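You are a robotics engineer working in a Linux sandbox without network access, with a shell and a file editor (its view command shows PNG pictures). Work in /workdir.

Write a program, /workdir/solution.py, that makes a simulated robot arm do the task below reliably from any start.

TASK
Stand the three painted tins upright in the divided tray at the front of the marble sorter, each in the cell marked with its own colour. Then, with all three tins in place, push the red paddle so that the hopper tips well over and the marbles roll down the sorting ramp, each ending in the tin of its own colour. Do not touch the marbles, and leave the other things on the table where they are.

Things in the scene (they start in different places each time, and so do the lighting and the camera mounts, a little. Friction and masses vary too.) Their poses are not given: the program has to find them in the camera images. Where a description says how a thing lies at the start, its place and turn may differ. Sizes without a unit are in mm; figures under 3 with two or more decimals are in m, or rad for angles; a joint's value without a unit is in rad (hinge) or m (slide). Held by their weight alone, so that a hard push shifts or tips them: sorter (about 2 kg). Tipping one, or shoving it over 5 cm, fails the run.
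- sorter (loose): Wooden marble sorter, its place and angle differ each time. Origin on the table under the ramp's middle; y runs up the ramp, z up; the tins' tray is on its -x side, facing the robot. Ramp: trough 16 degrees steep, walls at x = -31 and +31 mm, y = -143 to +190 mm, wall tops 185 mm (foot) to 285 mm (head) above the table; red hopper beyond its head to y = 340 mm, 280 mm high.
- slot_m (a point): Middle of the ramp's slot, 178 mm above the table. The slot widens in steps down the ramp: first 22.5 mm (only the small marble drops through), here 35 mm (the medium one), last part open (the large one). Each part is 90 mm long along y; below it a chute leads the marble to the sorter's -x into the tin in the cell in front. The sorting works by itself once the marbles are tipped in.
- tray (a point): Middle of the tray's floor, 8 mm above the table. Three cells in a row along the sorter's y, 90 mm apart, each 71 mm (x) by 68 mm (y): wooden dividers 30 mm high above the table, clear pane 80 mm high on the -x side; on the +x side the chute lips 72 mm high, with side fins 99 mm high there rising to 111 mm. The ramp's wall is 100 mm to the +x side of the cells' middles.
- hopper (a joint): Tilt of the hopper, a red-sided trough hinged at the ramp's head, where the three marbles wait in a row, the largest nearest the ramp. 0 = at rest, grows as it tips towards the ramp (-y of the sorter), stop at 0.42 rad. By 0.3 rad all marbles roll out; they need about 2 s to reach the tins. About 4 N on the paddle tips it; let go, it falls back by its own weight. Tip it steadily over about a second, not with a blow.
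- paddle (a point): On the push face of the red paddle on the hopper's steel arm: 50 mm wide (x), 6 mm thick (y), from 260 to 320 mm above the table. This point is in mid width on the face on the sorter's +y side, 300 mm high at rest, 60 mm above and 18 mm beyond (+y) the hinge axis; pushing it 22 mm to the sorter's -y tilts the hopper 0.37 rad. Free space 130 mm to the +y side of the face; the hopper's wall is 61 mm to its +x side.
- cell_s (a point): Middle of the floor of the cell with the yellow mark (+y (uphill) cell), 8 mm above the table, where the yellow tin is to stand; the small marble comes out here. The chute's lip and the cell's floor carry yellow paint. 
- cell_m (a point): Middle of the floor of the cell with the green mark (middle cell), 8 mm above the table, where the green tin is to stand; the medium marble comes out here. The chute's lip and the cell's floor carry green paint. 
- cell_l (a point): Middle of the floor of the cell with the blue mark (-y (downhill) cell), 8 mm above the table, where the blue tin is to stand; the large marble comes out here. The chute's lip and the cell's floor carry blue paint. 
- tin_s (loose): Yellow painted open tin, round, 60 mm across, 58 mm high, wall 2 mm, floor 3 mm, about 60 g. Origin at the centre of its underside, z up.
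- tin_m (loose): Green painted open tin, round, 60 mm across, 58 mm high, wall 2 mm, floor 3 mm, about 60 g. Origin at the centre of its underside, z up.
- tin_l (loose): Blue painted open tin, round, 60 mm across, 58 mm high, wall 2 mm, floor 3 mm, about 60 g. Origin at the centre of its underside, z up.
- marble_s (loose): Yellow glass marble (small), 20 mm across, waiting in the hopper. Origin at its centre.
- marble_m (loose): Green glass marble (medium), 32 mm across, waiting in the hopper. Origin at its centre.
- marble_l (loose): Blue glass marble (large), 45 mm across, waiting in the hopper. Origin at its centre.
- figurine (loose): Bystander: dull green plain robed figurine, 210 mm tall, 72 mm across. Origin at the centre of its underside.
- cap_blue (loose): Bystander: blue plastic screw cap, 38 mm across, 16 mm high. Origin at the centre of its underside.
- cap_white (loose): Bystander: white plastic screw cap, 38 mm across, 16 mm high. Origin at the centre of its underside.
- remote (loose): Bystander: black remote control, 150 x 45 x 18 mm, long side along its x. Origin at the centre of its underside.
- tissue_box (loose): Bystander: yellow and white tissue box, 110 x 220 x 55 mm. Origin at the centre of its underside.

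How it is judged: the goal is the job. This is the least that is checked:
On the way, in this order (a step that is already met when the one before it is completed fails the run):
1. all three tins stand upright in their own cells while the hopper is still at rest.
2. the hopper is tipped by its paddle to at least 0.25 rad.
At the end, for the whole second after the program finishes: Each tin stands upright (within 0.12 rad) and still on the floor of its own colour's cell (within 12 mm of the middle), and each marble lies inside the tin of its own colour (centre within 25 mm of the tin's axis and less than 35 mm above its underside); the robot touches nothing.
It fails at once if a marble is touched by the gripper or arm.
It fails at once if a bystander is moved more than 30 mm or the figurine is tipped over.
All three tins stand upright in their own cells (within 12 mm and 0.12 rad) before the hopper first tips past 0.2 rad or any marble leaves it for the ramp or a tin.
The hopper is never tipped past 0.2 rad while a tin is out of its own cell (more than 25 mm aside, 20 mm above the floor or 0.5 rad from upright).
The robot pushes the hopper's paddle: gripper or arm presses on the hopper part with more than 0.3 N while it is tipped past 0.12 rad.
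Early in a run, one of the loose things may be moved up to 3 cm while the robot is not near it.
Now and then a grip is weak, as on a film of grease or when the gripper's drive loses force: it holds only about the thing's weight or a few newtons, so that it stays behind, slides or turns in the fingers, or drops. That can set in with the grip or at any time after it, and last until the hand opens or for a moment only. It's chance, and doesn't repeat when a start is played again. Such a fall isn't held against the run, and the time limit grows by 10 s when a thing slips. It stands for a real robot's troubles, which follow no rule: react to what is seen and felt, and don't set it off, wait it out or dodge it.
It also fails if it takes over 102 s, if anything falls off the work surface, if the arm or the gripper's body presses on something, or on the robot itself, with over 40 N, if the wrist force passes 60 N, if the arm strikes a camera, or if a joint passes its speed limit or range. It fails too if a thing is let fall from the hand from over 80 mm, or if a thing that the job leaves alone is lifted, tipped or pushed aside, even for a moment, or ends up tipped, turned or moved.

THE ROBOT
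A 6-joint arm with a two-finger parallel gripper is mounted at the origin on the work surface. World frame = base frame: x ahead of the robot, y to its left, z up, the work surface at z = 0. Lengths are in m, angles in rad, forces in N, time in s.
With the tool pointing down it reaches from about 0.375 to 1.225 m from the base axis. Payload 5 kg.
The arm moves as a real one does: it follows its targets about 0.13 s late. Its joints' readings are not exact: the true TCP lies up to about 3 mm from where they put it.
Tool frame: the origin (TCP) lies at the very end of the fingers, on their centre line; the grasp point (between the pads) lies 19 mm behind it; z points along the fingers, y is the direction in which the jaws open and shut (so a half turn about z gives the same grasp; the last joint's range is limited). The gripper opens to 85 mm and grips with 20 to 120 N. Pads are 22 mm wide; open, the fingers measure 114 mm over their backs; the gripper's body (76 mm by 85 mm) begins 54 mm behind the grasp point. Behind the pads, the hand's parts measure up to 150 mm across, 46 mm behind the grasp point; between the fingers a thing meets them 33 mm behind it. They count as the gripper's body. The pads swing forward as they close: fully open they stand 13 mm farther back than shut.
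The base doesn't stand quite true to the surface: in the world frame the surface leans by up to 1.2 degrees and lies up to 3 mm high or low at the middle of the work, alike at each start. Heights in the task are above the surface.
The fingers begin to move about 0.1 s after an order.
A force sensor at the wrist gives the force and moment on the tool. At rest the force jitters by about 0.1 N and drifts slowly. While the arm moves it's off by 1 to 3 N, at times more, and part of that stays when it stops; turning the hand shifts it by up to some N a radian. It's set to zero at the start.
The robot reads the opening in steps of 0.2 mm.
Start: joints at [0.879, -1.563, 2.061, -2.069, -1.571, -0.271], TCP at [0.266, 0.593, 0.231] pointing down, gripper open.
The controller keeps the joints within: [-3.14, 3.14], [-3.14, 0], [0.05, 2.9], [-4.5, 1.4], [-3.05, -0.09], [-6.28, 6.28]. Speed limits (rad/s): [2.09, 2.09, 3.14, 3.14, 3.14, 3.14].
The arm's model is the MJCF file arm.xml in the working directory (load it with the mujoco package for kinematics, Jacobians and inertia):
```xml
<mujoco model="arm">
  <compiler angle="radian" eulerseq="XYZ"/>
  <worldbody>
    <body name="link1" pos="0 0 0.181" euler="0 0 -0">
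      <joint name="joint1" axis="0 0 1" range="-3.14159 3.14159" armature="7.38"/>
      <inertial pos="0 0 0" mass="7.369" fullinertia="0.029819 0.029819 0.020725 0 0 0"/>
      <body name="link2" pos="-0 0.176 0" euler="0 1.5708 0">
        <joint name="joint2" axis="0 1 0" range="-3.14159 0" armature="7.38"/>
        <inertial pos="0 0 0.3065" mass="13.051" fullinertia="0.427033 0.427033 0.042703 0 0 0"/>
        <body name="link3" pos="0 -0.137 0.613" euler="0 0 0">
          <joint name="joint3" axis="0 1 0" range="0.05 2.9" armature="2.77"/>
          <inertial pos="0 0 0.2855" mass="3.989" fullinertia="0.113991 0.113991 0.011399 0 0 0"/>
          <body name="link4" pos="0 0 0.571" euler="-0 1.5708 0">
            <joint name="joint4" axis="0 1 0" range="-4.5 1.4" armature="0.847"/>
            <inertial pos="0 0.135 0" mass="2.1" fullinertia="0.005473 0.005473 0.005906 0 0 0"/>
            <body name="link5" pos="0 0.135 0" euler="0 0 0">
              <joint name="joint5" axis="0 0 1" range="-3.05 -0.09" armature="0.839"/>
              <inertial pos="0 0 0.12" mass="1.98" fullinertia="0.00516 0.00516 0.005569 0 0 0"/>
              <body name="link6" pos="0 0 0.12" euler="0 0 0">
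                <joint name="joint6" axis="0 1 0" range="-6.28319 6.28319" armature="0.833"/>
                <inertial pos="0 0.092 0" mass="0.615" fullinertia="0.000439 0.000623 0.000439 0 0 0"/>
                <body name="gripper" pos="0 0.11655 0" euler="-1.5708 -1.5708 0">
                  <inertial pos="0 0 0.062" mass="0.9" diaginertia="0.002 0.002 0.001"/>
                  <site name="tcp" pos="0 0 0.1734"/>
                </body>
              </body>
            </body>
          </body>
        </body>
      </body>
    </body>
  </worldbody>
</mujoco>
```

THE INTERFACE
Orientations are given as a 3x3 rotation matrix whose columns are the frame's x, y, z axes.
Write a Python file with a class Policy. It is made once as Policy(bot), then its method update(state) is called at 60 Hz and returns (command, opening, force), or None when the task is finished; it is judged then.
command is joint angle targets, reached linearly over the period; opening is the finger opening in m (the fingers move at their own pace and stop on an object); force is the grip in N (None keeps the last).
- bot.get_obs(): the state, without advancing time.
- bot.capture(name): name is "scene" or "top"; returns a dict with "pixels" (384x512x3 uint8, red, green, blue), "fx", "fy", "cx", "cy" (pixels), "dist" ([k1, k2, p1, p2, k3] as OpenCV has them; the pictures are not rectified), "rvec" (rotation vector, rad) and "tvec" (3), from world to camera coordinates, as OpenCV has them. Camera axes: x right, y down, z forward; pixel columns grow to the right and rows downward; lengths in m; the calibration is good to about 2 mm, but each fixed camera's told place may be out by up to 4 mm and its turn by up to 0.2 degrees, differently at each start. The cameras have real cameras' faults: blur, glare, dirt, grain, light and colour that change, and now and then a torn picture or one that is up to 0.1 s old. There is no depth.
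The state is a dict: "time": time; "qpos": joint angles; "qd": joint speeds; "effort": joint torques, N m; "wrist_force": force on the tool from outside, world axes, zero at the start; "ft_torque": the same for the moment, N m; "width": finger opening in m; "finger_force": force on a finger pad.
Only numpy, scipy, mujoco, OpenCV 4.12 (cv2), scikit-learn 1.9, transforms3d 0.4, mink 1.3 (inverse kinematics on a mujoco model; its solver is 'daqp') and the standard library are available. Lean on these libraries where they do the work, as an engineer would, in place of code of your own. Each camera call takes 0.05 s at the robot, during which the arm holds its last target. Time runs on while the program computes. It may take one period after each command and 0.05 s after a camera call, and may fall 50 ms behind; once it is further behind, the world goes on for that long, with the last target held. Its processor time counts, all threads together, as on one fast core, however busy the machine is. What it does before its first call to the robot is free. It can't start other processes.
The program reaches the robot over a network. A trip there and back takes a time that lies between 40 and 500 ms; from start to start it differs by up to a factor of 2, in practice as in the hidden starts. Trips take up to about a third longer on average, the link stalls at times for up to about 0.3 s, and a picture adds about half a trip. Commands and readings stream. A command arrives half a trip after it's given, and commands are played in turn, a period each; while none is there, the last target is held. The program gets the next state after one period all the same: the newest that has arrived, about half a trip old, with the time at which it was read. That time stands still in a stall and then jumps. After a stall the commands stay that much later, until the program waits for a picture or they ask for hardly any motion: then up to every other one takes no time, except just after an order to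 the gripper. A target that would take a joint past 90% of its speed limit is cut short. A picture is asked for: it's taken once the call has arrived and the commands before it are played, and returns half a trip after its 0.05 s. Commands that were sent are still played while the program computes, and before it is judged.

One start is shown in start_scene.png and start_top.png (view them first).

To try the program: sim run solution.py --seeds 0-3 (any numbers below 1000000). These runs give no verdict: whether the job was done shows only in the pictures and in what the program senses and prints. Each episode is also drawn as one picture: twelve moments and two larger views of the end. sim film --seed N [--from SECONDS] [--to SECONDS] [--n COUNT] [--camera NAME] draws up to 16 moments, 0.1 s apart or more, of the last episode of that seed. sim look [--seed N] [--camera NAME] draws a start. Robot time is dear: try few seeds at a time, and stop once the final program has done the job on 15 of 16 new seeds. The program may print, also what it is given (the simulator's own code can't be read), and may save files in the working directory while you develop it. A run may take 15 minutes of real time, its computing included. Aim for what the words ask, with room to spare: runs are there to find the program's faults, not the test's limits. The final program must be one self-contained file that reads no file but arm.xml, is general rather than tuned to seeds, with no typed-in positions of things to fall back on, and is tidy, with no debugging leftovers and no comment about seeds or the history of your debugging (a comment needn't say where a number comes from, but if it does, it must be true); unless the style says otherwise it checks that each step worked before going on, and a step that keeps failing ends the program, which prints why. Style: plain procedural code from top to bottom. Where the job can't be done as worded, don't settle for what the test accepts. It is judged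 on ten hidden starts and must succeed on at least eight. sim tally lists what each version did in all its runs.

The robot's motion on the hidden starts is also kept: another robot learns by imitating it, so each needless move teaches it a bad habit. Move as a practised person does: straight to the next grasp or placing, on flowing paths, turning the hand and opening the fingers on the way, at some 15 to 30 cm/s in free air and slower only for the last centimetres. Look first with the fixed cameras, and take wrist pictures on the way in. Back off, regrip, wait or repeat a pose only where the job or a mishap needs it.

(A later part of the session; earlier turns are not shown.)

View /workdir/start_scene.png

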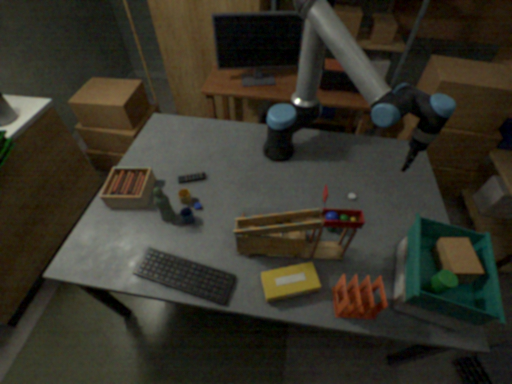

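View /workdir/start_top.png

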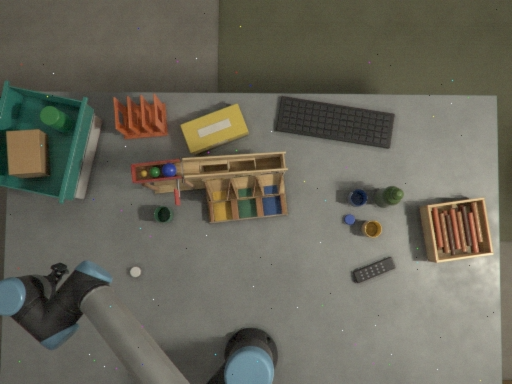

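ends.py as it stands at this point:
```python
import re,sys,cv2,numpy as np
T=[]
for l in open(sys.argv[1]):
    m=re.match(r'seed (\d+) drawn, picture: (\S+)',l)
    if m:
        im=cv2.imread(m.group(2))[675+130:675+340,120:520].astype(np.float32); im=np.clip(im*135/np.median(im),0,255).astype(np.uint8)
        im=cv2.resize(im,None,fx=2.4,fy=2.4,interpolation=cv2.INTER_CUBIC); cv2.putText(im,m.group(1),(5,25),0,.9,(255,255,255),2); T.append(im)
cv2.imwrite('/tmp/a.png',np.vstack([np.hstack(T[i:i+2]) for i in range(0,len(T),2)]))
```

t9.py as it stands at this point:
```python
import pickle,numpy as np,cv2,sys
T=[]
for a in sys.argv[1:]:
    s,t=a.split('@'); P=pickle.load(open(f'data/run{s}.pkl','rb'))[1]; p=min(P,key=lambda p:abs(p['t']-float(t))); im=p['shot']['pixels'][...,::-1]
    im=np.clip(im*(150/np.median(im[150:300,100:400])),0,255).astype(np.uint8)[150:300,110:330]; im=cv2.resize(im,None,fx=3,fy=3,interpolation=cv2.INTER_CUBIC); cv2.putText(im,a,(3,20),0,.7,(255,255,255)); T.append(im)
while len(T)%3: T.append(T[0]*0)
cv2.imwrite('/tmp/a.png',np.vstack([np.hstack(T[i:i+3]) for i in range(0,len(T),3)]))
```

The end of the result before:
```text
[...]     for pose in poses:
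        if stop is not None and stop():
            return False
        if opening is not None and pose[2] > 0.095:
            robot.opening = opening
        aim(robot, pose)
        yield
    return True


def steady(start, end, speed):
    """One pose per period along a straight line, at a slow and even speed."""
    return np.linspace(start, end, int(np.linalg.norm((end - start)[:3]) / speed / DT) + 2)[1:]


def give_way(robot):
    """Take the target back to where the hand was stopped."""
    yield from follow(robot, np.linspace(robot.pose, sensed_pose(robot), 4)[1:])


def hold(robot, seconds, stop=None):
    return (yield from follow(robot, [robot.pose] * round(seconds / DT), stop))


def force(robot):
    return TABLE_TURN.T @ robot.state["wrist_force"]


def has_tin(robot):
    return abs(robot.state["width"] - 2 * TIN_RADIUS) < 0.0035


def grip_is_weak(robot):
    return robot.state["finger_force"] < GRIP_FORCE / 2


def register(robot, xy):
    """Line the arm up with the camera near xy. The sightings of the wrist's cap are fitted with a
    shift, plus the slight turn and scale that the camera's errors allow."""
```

```bash
cd /workdir && sim tally --help 2>&1 | head -30; sim --help 2>&1 | head -40; echo ---; cat exp2.py; echo ---; cat exp.py; echo ---; cat f1.log | grep -v drawn
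```

```bash
cd /workdir && cat > zoom.py <<'E'
import re,cv2,numpy as np
T=[]
for f in ('f1.log','f2.log'):
  for l in open(f):
    m=re.match(r'seed (\d+) drawn, picture: (\S+)',l)
    if not m or m.group(1)=='5012': continue
    im=cv2.imread(m.group(2))[675:,:600].astype(np.float32)
    r=im[220:290,200:380]
    b=cv2.blur(r[...,0]-np.maximum(r[...,1],r[...,2]),(15,15))
    y,x=np.unravel_index(b.argmax(),b.shape); y+=220;x+=200
    c=im[y-24:y+20,x-72:x+20]; c=np.clip(c*120/np.median(c),0,255).astype(np.uint8)
    c=cv2.resize(c,None,fx=6.5,fy=6.5,interpolation=cv2.INTER_CUBIC); cv2.putText(c,m.group(1),(5,25),0,.9,(255,255,255),2); T.append(c)
cv2.imwrite('/tmp/a.png',np.vstack([np.hstack(T[i:i+3]) for i in range(0,15,3)]))
E
python zoom.py
```

```text
usage: sim tally [-h] [program]

positional arguments:
  program

options:
  -h, --help  show this help message and exit
usage: sim [-h] {run,look,film,tally} ...

positional arguments:
  {run,look,film,tally}

options:
  -h, --help            show this help message and exit
---
import sys,types,pickle,time,copy,numpy as np
S=types.ModuleType('S'); exec(compile(open('/workdir/solution.py').read(),'solution.py','exec'),S.__dict__)
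np.set_printoptions(suppress=True,precision=1,linewidth=170)
LOG=[];PICS=[];ID=time.time_ns()
def save(): pickle.dump((LOG,PICS),open(f'/workdir/data/r_{ID}.pkl','wb'))
_mv,_look,_cap=S.make_view,S.look,S.fit_wrist_cap
def mv(shot,pose): PICS.append(dict(shot=dict(shot),pose=pose.copy())); return _mv(shot,pose)
def cap(v,p): o=_cap(v,p); PICS[-1]['off']=o; return o
def look(robot,world,*a,**k):
    old=dict(world.tins); so=world.sorter; sh=robot.shift[:2].copy(); t=time.process_time(); v=yield from _look(robot,world,*a,**k); p=PICS[-1]
    p.update(world=copy.deepcopy(types.SimpleNamespace(**{k:x for k,x in vars(world).items() if k!='view'})),t=robot.state['time'],shift=sh); o=p.get('off')
    print(f"t={p['t']:.1f} cap",None if o is None else (o+sh)*1e3,'dS',None if so is None else (world.sorter-so)*1e3,{n:((world.tins[n]-old[n])*1e3).round(1).tolist() if n in old else world.tins[n].round(3).tolist() for n in world.seen-world.placed},'in',sorted(n[0] for n in world.seen&world.placed),'stray',len(getattr(world,'strays',[])))
    return v
S.make_view,S.look,S.fit_wrist_cap=mv,look,cap
def trace(name):
    f=getattr(S,name)
    def g(robot,*a,**k):
        r=yield from f(robot,*a,**k)
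        print(f"  {robot.state['time']:.1f} {name}",[x for x in a if isinstance(x,str)],'->',r if not isinstance(r,types.SimpleNamespace) else '','w',round(robot.state['width']*1e3,1),'ff',round(robot.state['finger_force'],1),'ang',robot.pose[3:5].round(2).tolist()); return r
    setattr(S,name,g)
for n in ['reach_for','grip','push_paddle','lower_tin','stand_up']:
    if hasattr(S,n): trace(n)
class Policy(S.Policy):
    def update(s,st):
        r=super().update(st); LOG.append((dict(st),s.robot.pose.copy(),s.robot.opening,s.robot.shift.copy()))
        if r is None or np.linalg.norm(st['wrist_force'])>45 and len(LOG)%10==0: save(); print('FILE',ID)
        return r
_grip=S.grip
def rep(r,msg,t=.5):
    o=[]
    for _ in range(5):
        yield from S.hold(r,t/5); o.append((round(r.state['width']*1e3,1),round(r.state['finger_force'],1)))
    print('   ',msg,o)
def grip(robot,world,name):
    a=yield from _grip(robot,world,name)
    if name=='blue': return a
    yield from rep(robot,'held',.8)
    robot.opening=.001; yield from rep(robot,'new opening')
    S.GRIP_FORCE=24; yield from rep(robot,'force 24')
    S.GRIP_FORCE=20; yield from rep(robot,'force 20')
    w=robot.state['width']
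    for d in (.004,.002,.001,.0005,0):
        robot.opening=w-d; yield from rep(robot,f'w-{d}')
    robot.opening=0; yield from rep(robot,'shut')
    return a
S.grip=grip
_in=S.way_into_cell
def deep(seat): c=_in(seat); c[-1]=S.moved(seat,-.007*S.UP); return c
_seat=S.seat_tin
def seat(robot,world,name,ahead):
    S.way_into_cell=deep if name!='green' else _in; n=len(LOG); r=yield from _seat(robot,world,name,ahead); S.way_into_cell=_in
    yield from S.hold(robot,.3); print('PEAK',max(np.linalg.norm(l[0]['wrist_force']) for l in LOG[n:])); return r
S.seat_tin=seat
---
import sys,types,pickle,time,copy,numpy as np
S=types.ModuleType('S'); exec(compile(open('/workdir/solution.py').read(),'solution.py','exec'),S.__dict__)
np.set_printoptions(suppress=True,precision=1,linewidth=170)
LOG=[];PICS=[];ID=time.time_ns()
def save(): pickle.dump((LOG,PICS),open(f'/workdir/data/r_{ID}.pkl','wb'))
_mv,_look,_cap=S.make_view,S.look,S.fit_wrist_cap
def mv(shot,pose): PICS.append(dict(shot=dict(shot),pose=pose.copy())); return _mv(shot,pose)
def cap(v,p): o=_cap(v,p); PICS[-1]['off']=o; return o
def look(robot,world,*a,**k):
    old=dict(world.tins); so=world.sorter; sh=robot.shift[:2].copy(); t=time.process_time(); v=yield from _look(robot,world,*a,**k); p=PICS[-1]
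    p.update(world=copy.deepcopy(types.SimpleNamespace(**{k:x for k,x in vars(world).items() if k!='view'})),t=robot.state['time'],shift=sh); o=p.get('off')
    print(f"t={p['t']:.1f} cap",None if o is None else (o+sh)*1e3,'dS',None if so is None else (world.sorter-so)*1e3,{n:((world.tins[n]-old[n])*1e3).round(1).tolist() if n in old else world.tins[n].round(3).tolist() for n in world.seen-world.placed},'in',sorted(n[0] for n in world.seen&world.placed),'stray',len(getattr(world,'strays',[])))
    return v
S.make_view,S.look,S.fit_wrist_cap=mv,look,cap
def trace(name):
    f=getattr(S,name)
    def g(robot,*a,**k):
        r=yield from f(robot,*a,**k)
        print(f"  {robot.state['time']:.1f} {name}",[x for x in a if isinstance(x,str)],'->',r if not isinstance(r,types.SimpleNamespace) else '','w',round(robot.state['width']*1e3,1),'ff',round(robot.state['finger_force'],1),'ang',robot.pose[3:5].round(2).tolist()); return r
    setattr(S,name,g)
for n in ['reach_for','grip','push_paddle','lower_tin','stand_up']:
    if hasattr(S,n): trace(n)
class Policy(S.Policy):
    def update(s,st):
        r=super().update(st); LOG.append((dict(st),s.robot.pose.copy(),s.robot.opening,s.robot.shift.copy()))
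        if r is None or np.linalg.norm(st['wrist_force'])>45 and len(LOG)%10==0: save(); print('FILE',ID)
        return r
_seat=S.seat_tin
def mom(r): return S.TABLE_TURN.T@r.state['ft_torque']
def seat(robot,world,name,ahead):
    r=yield from _seat(robot,world,name,ahead)
    if not r or len(world.placed)<2: return r
    home=S.moved(robot.pose,.004*S.UP); yield from S.go_straight(robot,home); out=[]
    for d in [(0,1,0),(0,-1,0),(1,0,0),(-1,0,0)]:
        d=S.turned(d,world.sorter[2]); yield from S.go_straight(robot,S.moved(home,d*.001)); yield from S.hold(robot,.4); m0=mom(robot)
        for i in range(200):
            if np.linalg.norm(mom(robot)-m0)>.15: break
            S.aim(robot,S.moved(robot.pose,d*.003/60)); yield
        out.append((S.sensed_pose(robot)-home)[:3]@d*1e3); S.aim(robot,S.moved(robot.pose,-d*.001)); yield
    print('WALLS',name,np.array(out),'centre y,x',round((out[0]-out[1])/2,1),round((out[2]-out[3])/2,1))
    yield from S.go_straight(robot,home); yield from S.hold(robot,.4); f0=S.force(robot); hit=None; pk=0
    for i in range(130):
        f=(S.force(robot)-f0)[2]; pk=max(pk,f)
        if f>2 and hit is None: hit=S.sensed_pose(robot)[2]*1e3
        if hit is not None and len(world.placed)<2 or f>40: break
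        S.aim(robot,S.moved(robot.pose,-S.UP*.006/60)); yield
    print('FLOOR',hit,'peak',pk,robot.state['time'])
    yield from S.go_straight(robot,S.moved(robot.pose,.001*S.UP)); yield from S.hold(robot,.3)
    return r
S.seat_tin=seat
def push(robot,world):
    d=S.turned((0,-1,0),world.sorter[2]); yield from S.go_straight(robot,S.paddle_pose(world,(0,.04,0))); yield from S.go_straight(robot,S.paddle_pose(world,(0,.02,0))); yield from S.hold(robot,.3); f0=S.force(robot); print('PUSH',robot.state['time'])
    while (robot.pose-S.paddle_pose(world,(0,0,0)))[:3]@d<.022 and (f0-S.force(robot))@d<7.5:
        S.aim(robot,S.moved(robot.pose,d*.012/60)); yield
    S.aim(robot,S.moved(robot.pose,-d*.001)); yield
    S.aim(robot,S.moved(robot.pose,-d*.001)); yield
    return True
S.push_paddle=push
---
seed 5000: ran (31.02 s, 0.26 s of it while the program computed)
  peaks (forces smoothed over 0.04 s; joint_speed as a share of its limit): {'wrist_N': 6.04, 'joint_speed': 0.31}
  printed:
    Done: the hopper has been tipped and is empty.
seed 5001: ran (30.97 s, 0.16 s of it while the program computed)
  peaks (forces smoothed over 0.04 s; joint_speed as a share of its limit): {'wrist_N': 5.76, 'joint_speed': 0.35}
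  printed:
    Done: the hopper has been tipped and is empty.
seed 5002: ran (35.55 s, 0.08 s of it while the program computed)
  peaks (forces smoothed over 0.04 s; joint_speed as a share of its limit): {'wrist_N': 7.44, 'joint_speed': 0.35}
  printed:
    The yellow tin slipped.
    Done: the hopper has been tipped and is empty.
seed 5003: ran (31.5 s, 0.08 s of it while the program computed)
  peaks (forces smoothed over 0.04 s; joint_speed as a share of its limit): {'wrist_N': 6.29, 'joint_speed': 0.32}
  printed:
    Done: the hopper has been tipped and is empty.
seed 5004: ran (31.42 s, 0.12 s of it while the program computed)
  peaks (forces smoothed over 0.04 s; joint_speed as a share of its limit): {'wrist_N': 7.26, 'joint_speed': 0.35}
  printed:
    Done: the hopper has been tipped and is empty.
seed 5005: ran (33.08 s, 0.29 s of it while the program computed)
  peaks (forces smoothed over 0.04 s; joint_speed as a share of its limit): {'wrist_N': 5.75, 'joint_speed': 0.52}
  printed:
    Done: the hopper has been tipped and is empty.
seed 5006: ran (30.49 s, 0.09 s of it while the program computed)
  peaks (forces smoothed over 0.04 s; joint_speed as a share of its limit): {'wrist_N': 5.84, 'joint_speed': 0.34}
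  printed:
    Done: the hopper has been tipped and is empty.
seed 5007: ran (32.37 s, 0.1 s of it while the program computed)
  peaks (forces smoothed over 0.04 s; joint_speed as a share of its limit): {'wrist_N': 6.68, 'joint_speed': 0.36}
  printed:
    Done: the hopper has been tipped and is empty.
8 run
```

View /tmp/a.png

```bash
cd /workdir && ls -t data | head -40; ls pics | head -100; for p in exp.py exp2.py wrap.py drop.py; do echo == $p; sim tally $p | tail -14 | cut -c1-160; done 2>&1 | head -30; cat drop.py | tail -25
```

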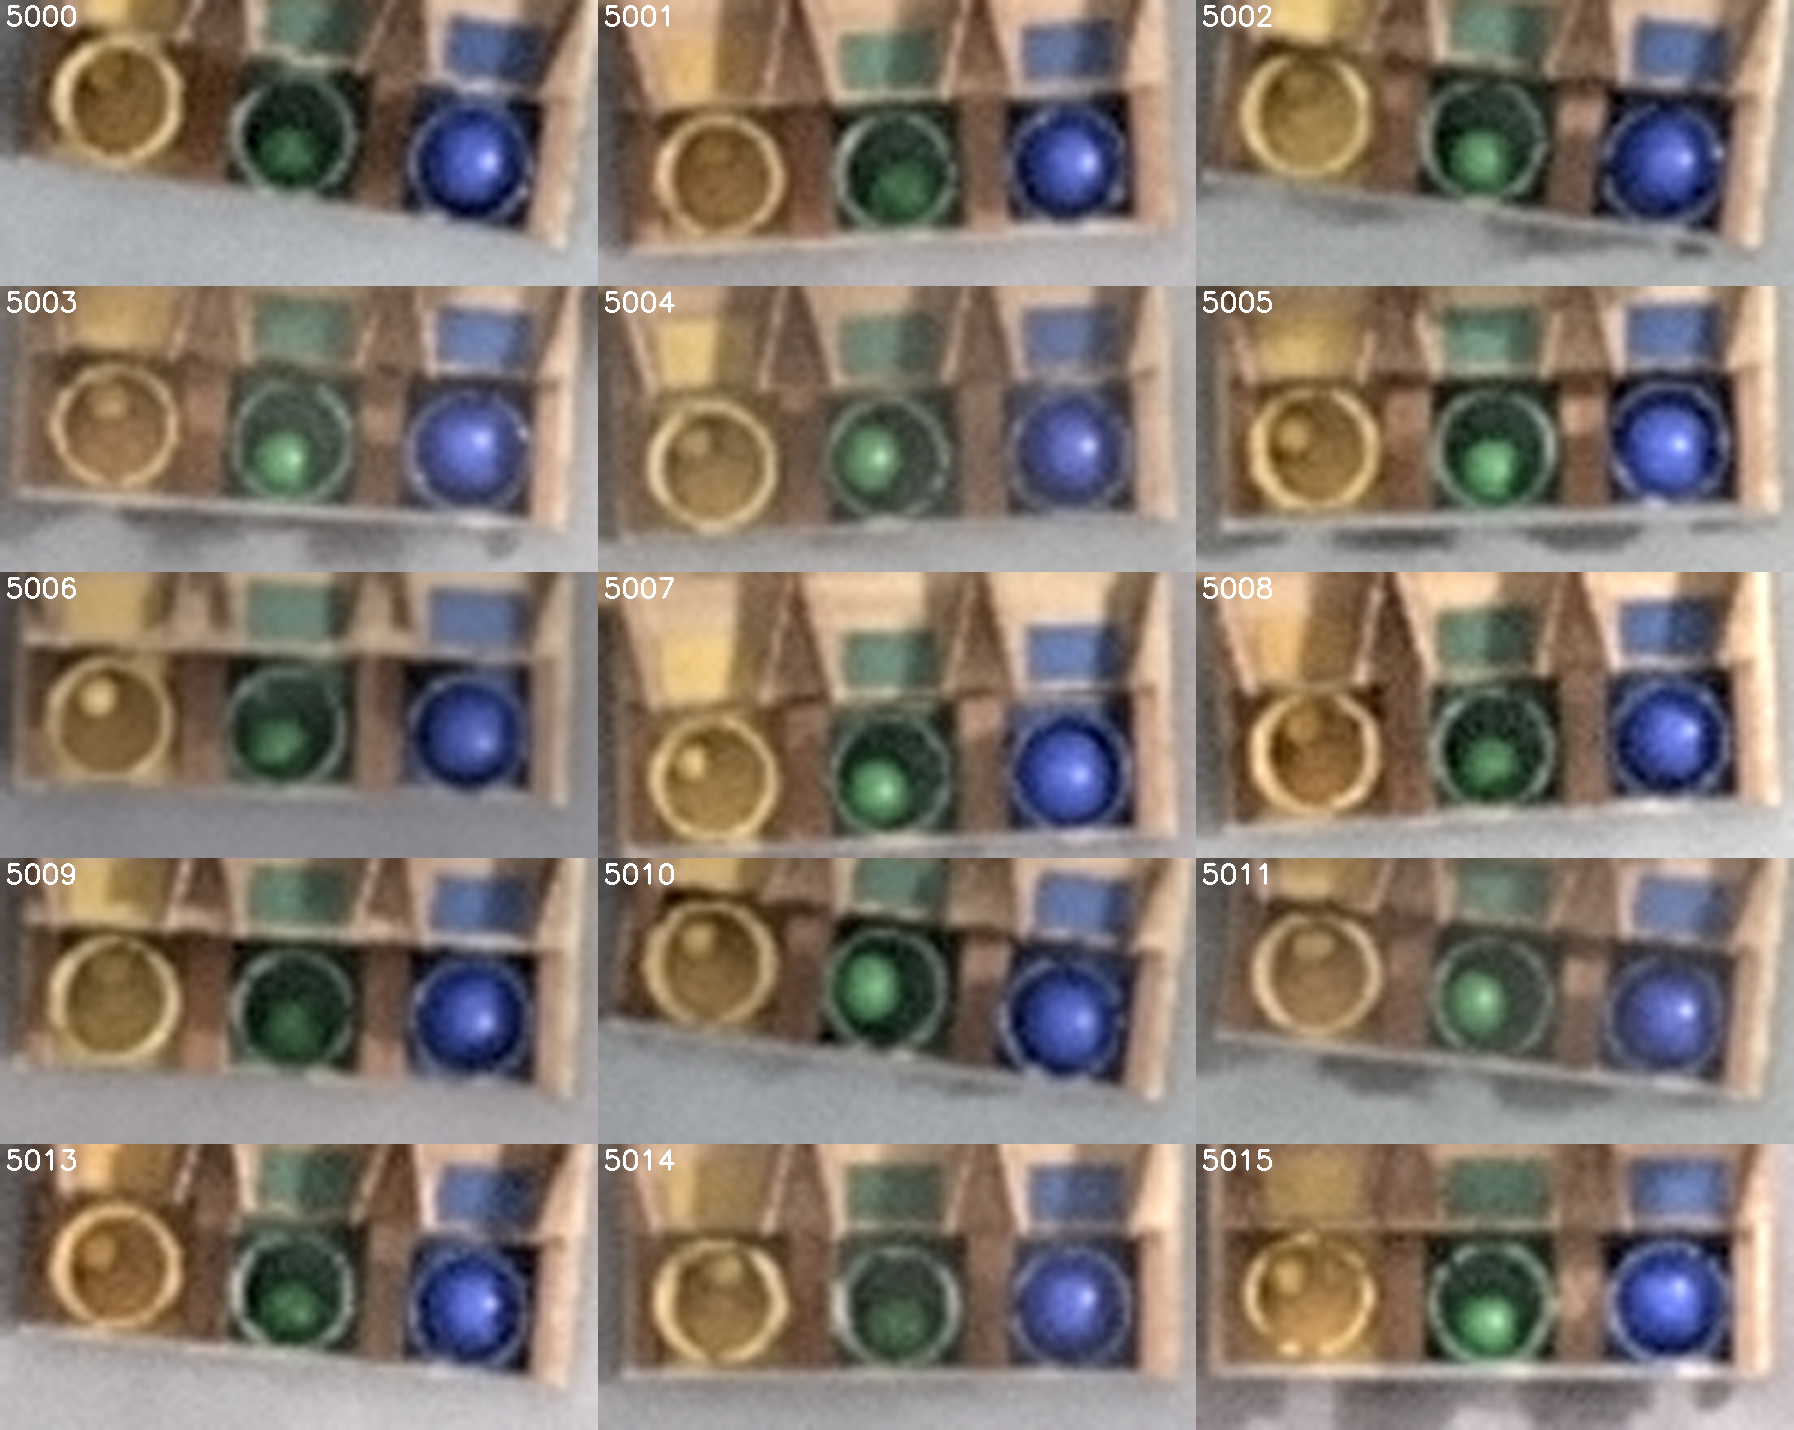

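```text
run5.pkl
run154.pkl
run4.pkl
run3.pkl
W.pk
run1.pkl
run2.pkl
run21.pkl
run20.pkl
run19.pkl
run22.pkl
W0.pk
run14.pkl
run11.pkl
run0.pkl
run16.pkl
run7.pkl
s187.pkl
s72.pkl
s36.pkl
P1.pk
P0.pk
p_1799220404142213894.pkl
s23.pkl
s22.pkl
s20.pkl
s21.pkl
s19.pkl
s18.pkl
s17.pkl
s16.pkl
s15.pkl
s14.pkl
s13.pkl
s12.pkl
s11.pkl
s10.pkl
s9.pkl
s8.pkl
s7.pkl
film_28_7.png
film_29_14.png
film_30_7.png
film_34_7.png
film_35_14.png
film_36_16.png
film_37_16.png
film_38_16.png
film_39_16.png
film_40_0.png
film_41_11.png
film_42_14.png
film_43_22.png
film_47_19.png
film_47_20.png
film_47_21.png
film_47_22.png
film_50_1.png
film_50_2.png
film_50_3.png
film_53_3.png
film_53_4.png
film_53_5.png
film_54_5.png
film_55_154.png
film_56_5.png
film_64_5000.png
film_64_5001.png
film_64_5002.png
film_64_5003.png
film_64_5004.png
film_64_5005.png
film_64_5006.png
film_64_5007.png
film_72_5008.png
film_72_5009.png
film_72_5010.png
film_72_5011.png
film_72_5012.png
film_72_5013.png
film_72_5014.png
film_72_5015.png
look_1.png
look_10.png
look_11.png
look_12.png
look_13.png
look_14.png
look_15.png
look_16.png
look_17.png
look_18.png
look_19.png
look_2.png
look_20.png
look_21.png
look_22.png
look_23.png
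look_24.png
look_25.png
look_26.png
look_27.png
look_28.png
look_29.png
look_3.png
look_30.png
look_31.png
look_32.png
look_33.png
look_34.png
look_35.png
look_36.png
look_37.png
look_38.png
look_39.png
look_4.png
look_40.png
look_41.png
look_42.png
look_43.png
look_44.png
look_45.png
look_46.png
look_47.png
look_48.png
look_49.png
look_5.png
look_50.png
look_51.png
look_52.png
look_6.png
look_7.png
look_8.png
look_9.png
part_0_7.png
part_1_16.png
part_2_5.png
part_3_5012.png
== exp.py
versions 1-2: 30 runs
version 3, probe.py: 2 runs, on seeds 7,14; peak wrist force 62 N, highest fall 0 mm, largest shift of a thing to be left alone 0 mm
version 4, probe.py: 1 runs, on seeds 7; peak wrist force 29 N, highest fall 0 mm, largest shift of a thing to be left alone 0 mm
version 5, wrap.py: 1 runs, on seeds 7; peak wrist force 6 N, highest fall 80 mm, largest shift of a thing to be left alone 0 mm
version 6, exp.py: 1 runs, on seeds 14; peak wrist force 26 N, highest fall 0 mm, largest shift of a thing to be left alone 0 mm
version 7, exp.py: 2 runs, on seeds 16; peak wrist force 27 N, highest fall 0 mm, largest shift of a thing to be left alone 0 mm
version 8, exp.py as it stands: 1 runs, on seeds 16; peak wrist force 48 N, highest fall 81 mm, largest shift of a thing to be left alone 0 mm
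version 9, exp2.py: 1 runs, on seeds 16; peak wrist force 52 N, highest fall 92 mm, largest shift of a thing to be left alone 0 mm
version 10, wrap.py: 4 runs, on seeds 0,11,14,22; peak wrist force 55 N, highest fall 87 mm, largest shift of a thing to be left alone 0 mm
version 11, wrap.py: 7 runs, on seeds 5,19-22,154; peak wrist force 32 N, highest fall 89 mm, largest shift of a thing to be left alone 1 mm
version 12, drop.py: 3 runs, on seeds 1-3; peak wrist force 48 N, highest fall 43 mm, largest shift of a thing to be left alone 0 mm
version 13, drop.py: 3 runs, on seeds 3-5; peak wrist force 9 N, highest fall 84 mm, largest shift of a thing to be left alone 0 mm
version 14, solution.py: 16 runs, on seeds 5000-5015; peak wrist force 61 N, highest fall 88 mm, largest shift of a thing to be left alone 0 mm
== exp2.py
versions 1-2: 30 runs
version 3, probe.py: 2 runs, on seeds 7,14; peak wrist force 62 N, highest fall 0 mm, largest shift of a thing to be left alone 0 mm
version 4, probe.py: 1 runs, on seeds 7; peak wrist force 29 N, highest fall 0 mm, largest shift of a thing to be left alone 0 mm
version 5, wrap.py: 1 runs, on seeds 7; peak wrist force 6 N, highest fall 80 mm, largest shift of a thing to be left alone 0 mm
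version 6, exp.py: 1 runs, on seeds 14; peak wrist force 26 N, highest fall 0 mm, largest shift of a thing to be left alone 0 mm
version 7, exp.py: 2 runs, on seeds 16; peak wrist force 27 N, highest fall 0 mm, largest shift of a thing to be left alone 0 mm
version 8, exp.py: 1 runs, on seeds 16; peak wrist force 48 N, highest fall 81 mm, largest shift of a thing to be left alone 0 mm
version 9, exp2.py as it stands: 1 runs, on seeds 16; peak wrist force 52 N, highest fall 92 mm, largest shift of a thing to be left alone 0 mm
version 10, wrap.py: 4 runs, on seeds 0,11,14,22; peak wrist force 55 N, highest fall 87 mm, largest shift of a thing to be left alone 0 mm
version 11, wrap.py: 7 runs, on seeds 5,19-22,154; peak wrist force 32 N, highest fall 89 mm, largest shift of a thing to be left alone 1 mm
version 12, drop.py: 3 runs, on seeds 1-3; peak wrist force 48 N, highest fall 43 mm, largest shift of a thing to be left alone 0 mm
version 13, drop.py: 3 runs, on seeds 3-5; peak wrist force 9 N, highest fall 84 mm, largest shift of a thing to be left alone 0 mm
version 14, solution.py: 16 runs, on seeds 5000-5015; peak wrist force 61 N, highest fall 88 mm, largest shift of a thing to be left alone 0 mm
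== wrap.py
versions 1-2: 30 runs
def trace(name):
    f=getattr(S,name)
    def g(robot,*a,**k):
        r=yield from f(robot,*a,**k)
        print(f"  {robot.state['time']:.1f} {name}",[x for x in a if isinstance(x,str)],'->',r if not isinstance(r,types.SimpleNamespace) else '','w',round(robot.state['width']*1e3,1),'ff',round(robot.state['finger_force'],1),'ang',robot.pose[3:5].round(2).tolist()); return r
    setattr(S,name,g)
for n in ['reach_for','grip','push_paddle','carry','stand_up']:
    if hasattr(S,n): trace(n)
class Policy(S.Policy):
    def update(s,st):
        r=super().update(st); LOG.append((dict(st),s.robot.pose.copy(),s.robot.opening,s.robot.shift.copy()))
        if r is None or np.linalg.norm(st['wrist_force'])>45 and len(LOG)%10==0: save(); print('FILE',ID)
        return r
_carry=S.carry; N=[0]
def carry(robot,poses,unsure=False):
    N[0]+=1; g=_carry(robot,poses,unsure); end=poses[-1]; k=None
    mode={1:'table',3:'cell'}.get(N[0])
    while True:
        try: next(g)
        except StopIteration as e: return e.value
        p=robot.pose; d=np.linalg.norm(p[:2]-end[:2])
        if k is None and (mode=='table' and p[2]>.085 and np.linalg.norm(p[:2]-poses[0,:2])>.04 or mode=='cell' and d<.001 and p[2]<.09 or mode=='edge' and d<.085): k=0; print('DROP',mode,round(robot.state['time'],1),p[:3].round(3).tolist())
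        if k is not None: k+=1; robot.opening=.066 if k<12 else S.SQUEEZE
        yield
S.carry=carry
```

```bash
cd /workdir && ls -l --time-style=full-iso data/run16.pkl pics/film_3[89]_16.png && python - <<'E'
import pickle,numpy as np
L,_=pickle.load(open('data/run16.pkl','rb'))
prev=False
for st,pose,op,sh in L:
    held=abs(st['width']-.06)<.0035 and st['finger_force']>3
    if held!=prev: print(round(st['time'],2),'held' if held else 'let go','tcp z mm',round(pose[2]*1e3),'order',op)
    prev=held
E
sim film --seed 5001 --from 26.5 --to 30.9 --n 16 --camera top
```

```text
-rw-r--r-- 1 agent agent 7803320 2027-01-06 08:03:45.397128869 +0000 data/run16.pkl
-rw-r--r-- 1 agent agent 1873950 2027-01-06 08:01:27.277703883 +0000 pics/film_38_16.png
-rw-r--r-- 1 agent agent 1825913 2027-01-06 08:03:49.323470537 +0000 pics/film_39_16.png
4.24 held tcp z mm 27 order 0.0
14.01 let go tcp z mm 37 order 0.07
17.57 held tcp z mm 27 order 0.0
28.12 let go tcp z mm 30 order 0.07
31.78 held tcp z mm 27 order 0.0
35.71 let go tcp z mm 30 order 0.07
picture: /workdir/pics/part_4_5001.png
```

```bash
cd /workdir && python - <<'E'
import cv2,numpy as np
im=cv2.imread('pics/part_4_5001.png'); print(im.shape)
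h,w=im.shape[0]//4,im.shape[1]//4
T=[]
for i in range(16):
    t=im[i//4*h:(i//4+1)*h,i%4*w:(i%4+1)*w]
    c=t[int(h*.40):int(h*.66),int(w*.22):int(w*.60)].astype(np.float32)
    T.append(cv2.resize(np.clip(c*125/np.median(c),0,255).astype(np.uint8),None,fx=4.2,fy=4.2,interpolation=cv2.INTER_CUBIC))
cv2.imwrite('/tmp/a.png',np.vstack([np.hstack(T[i:i+4]) for i in range(0,16,4)]))
f=cv2.imread('pics/film_64_5001.png')[675+130:675+340,120:420].astype(np.float32)
cv2.imwrite('/tmp/b.png',cv2.resize(np.clip((f-np.percentile(f,5))*2.2,0,255).astype(np.uint8),None,fx=5,fy=5,interpolation=cv2.INTER_CUBIC))
E
```

View /tmp/a.png

View /tmp/b.png

```text
(900, 1200, 3)
```

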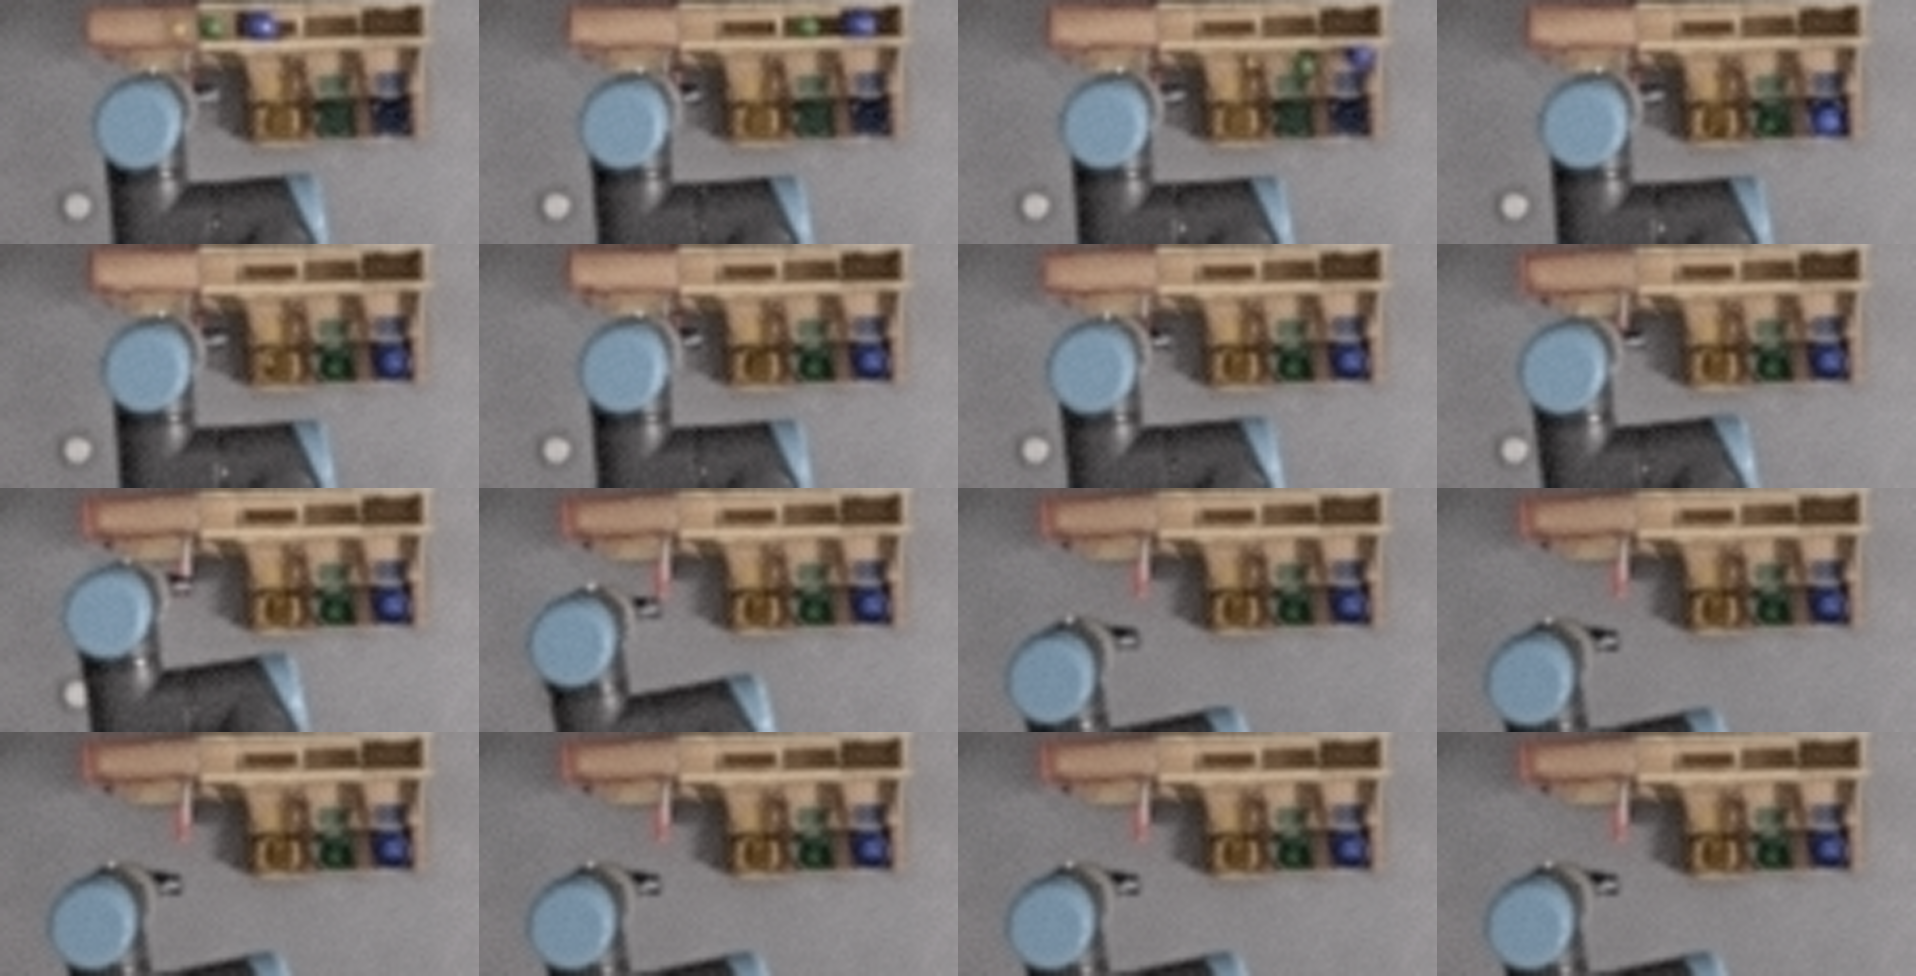

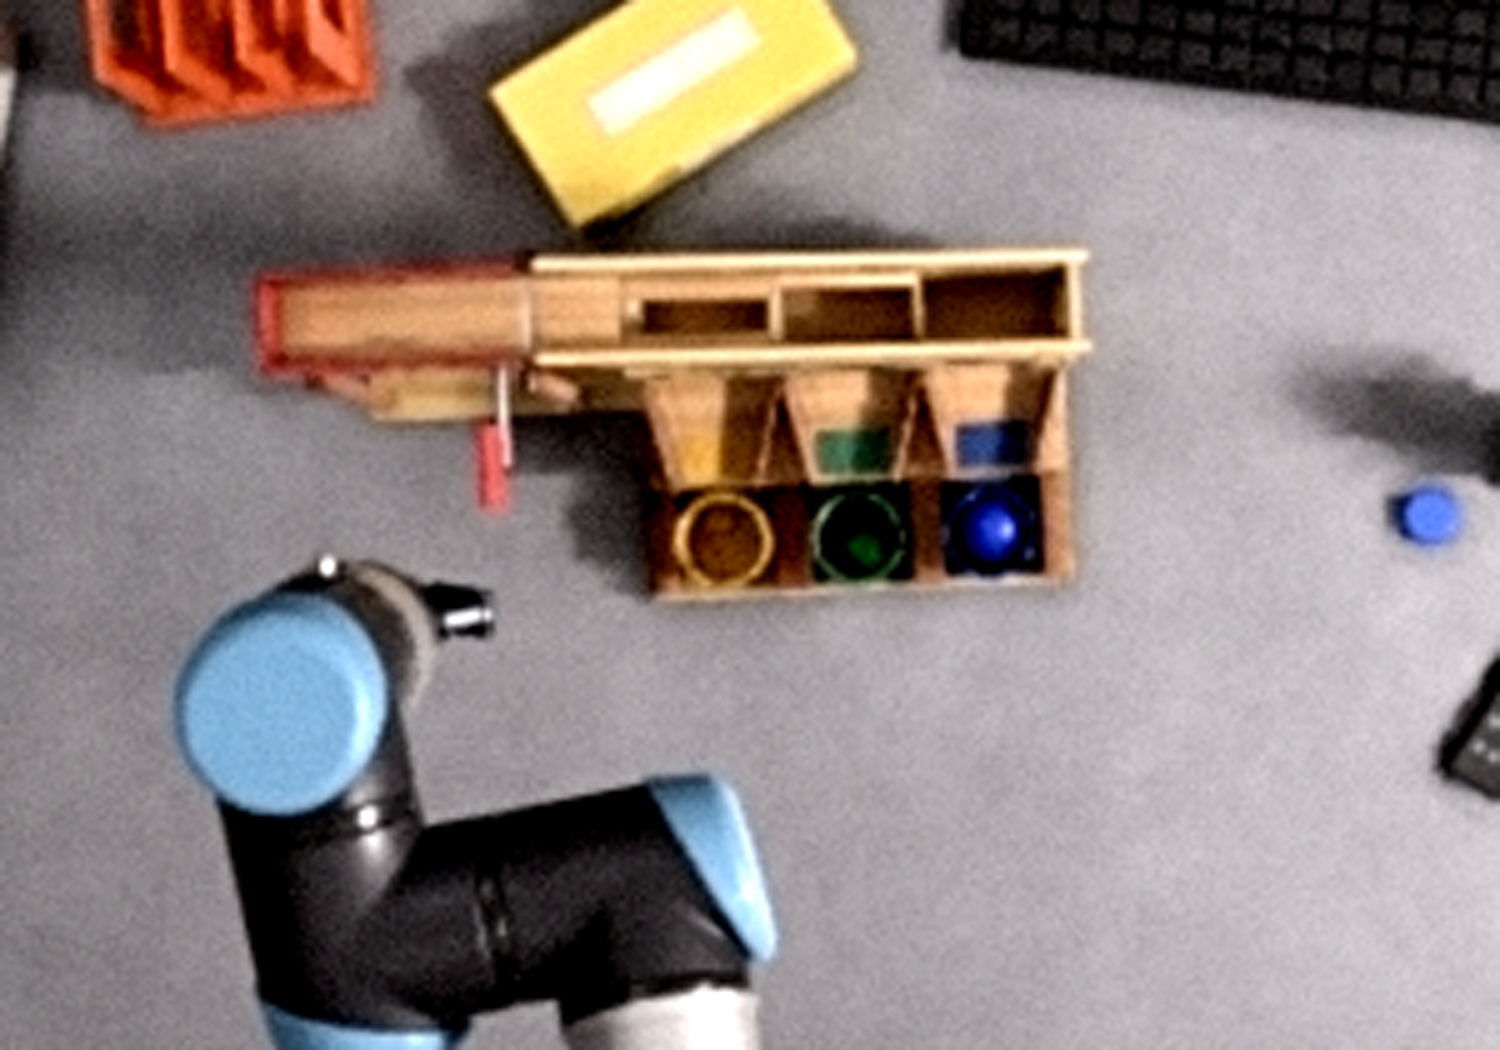

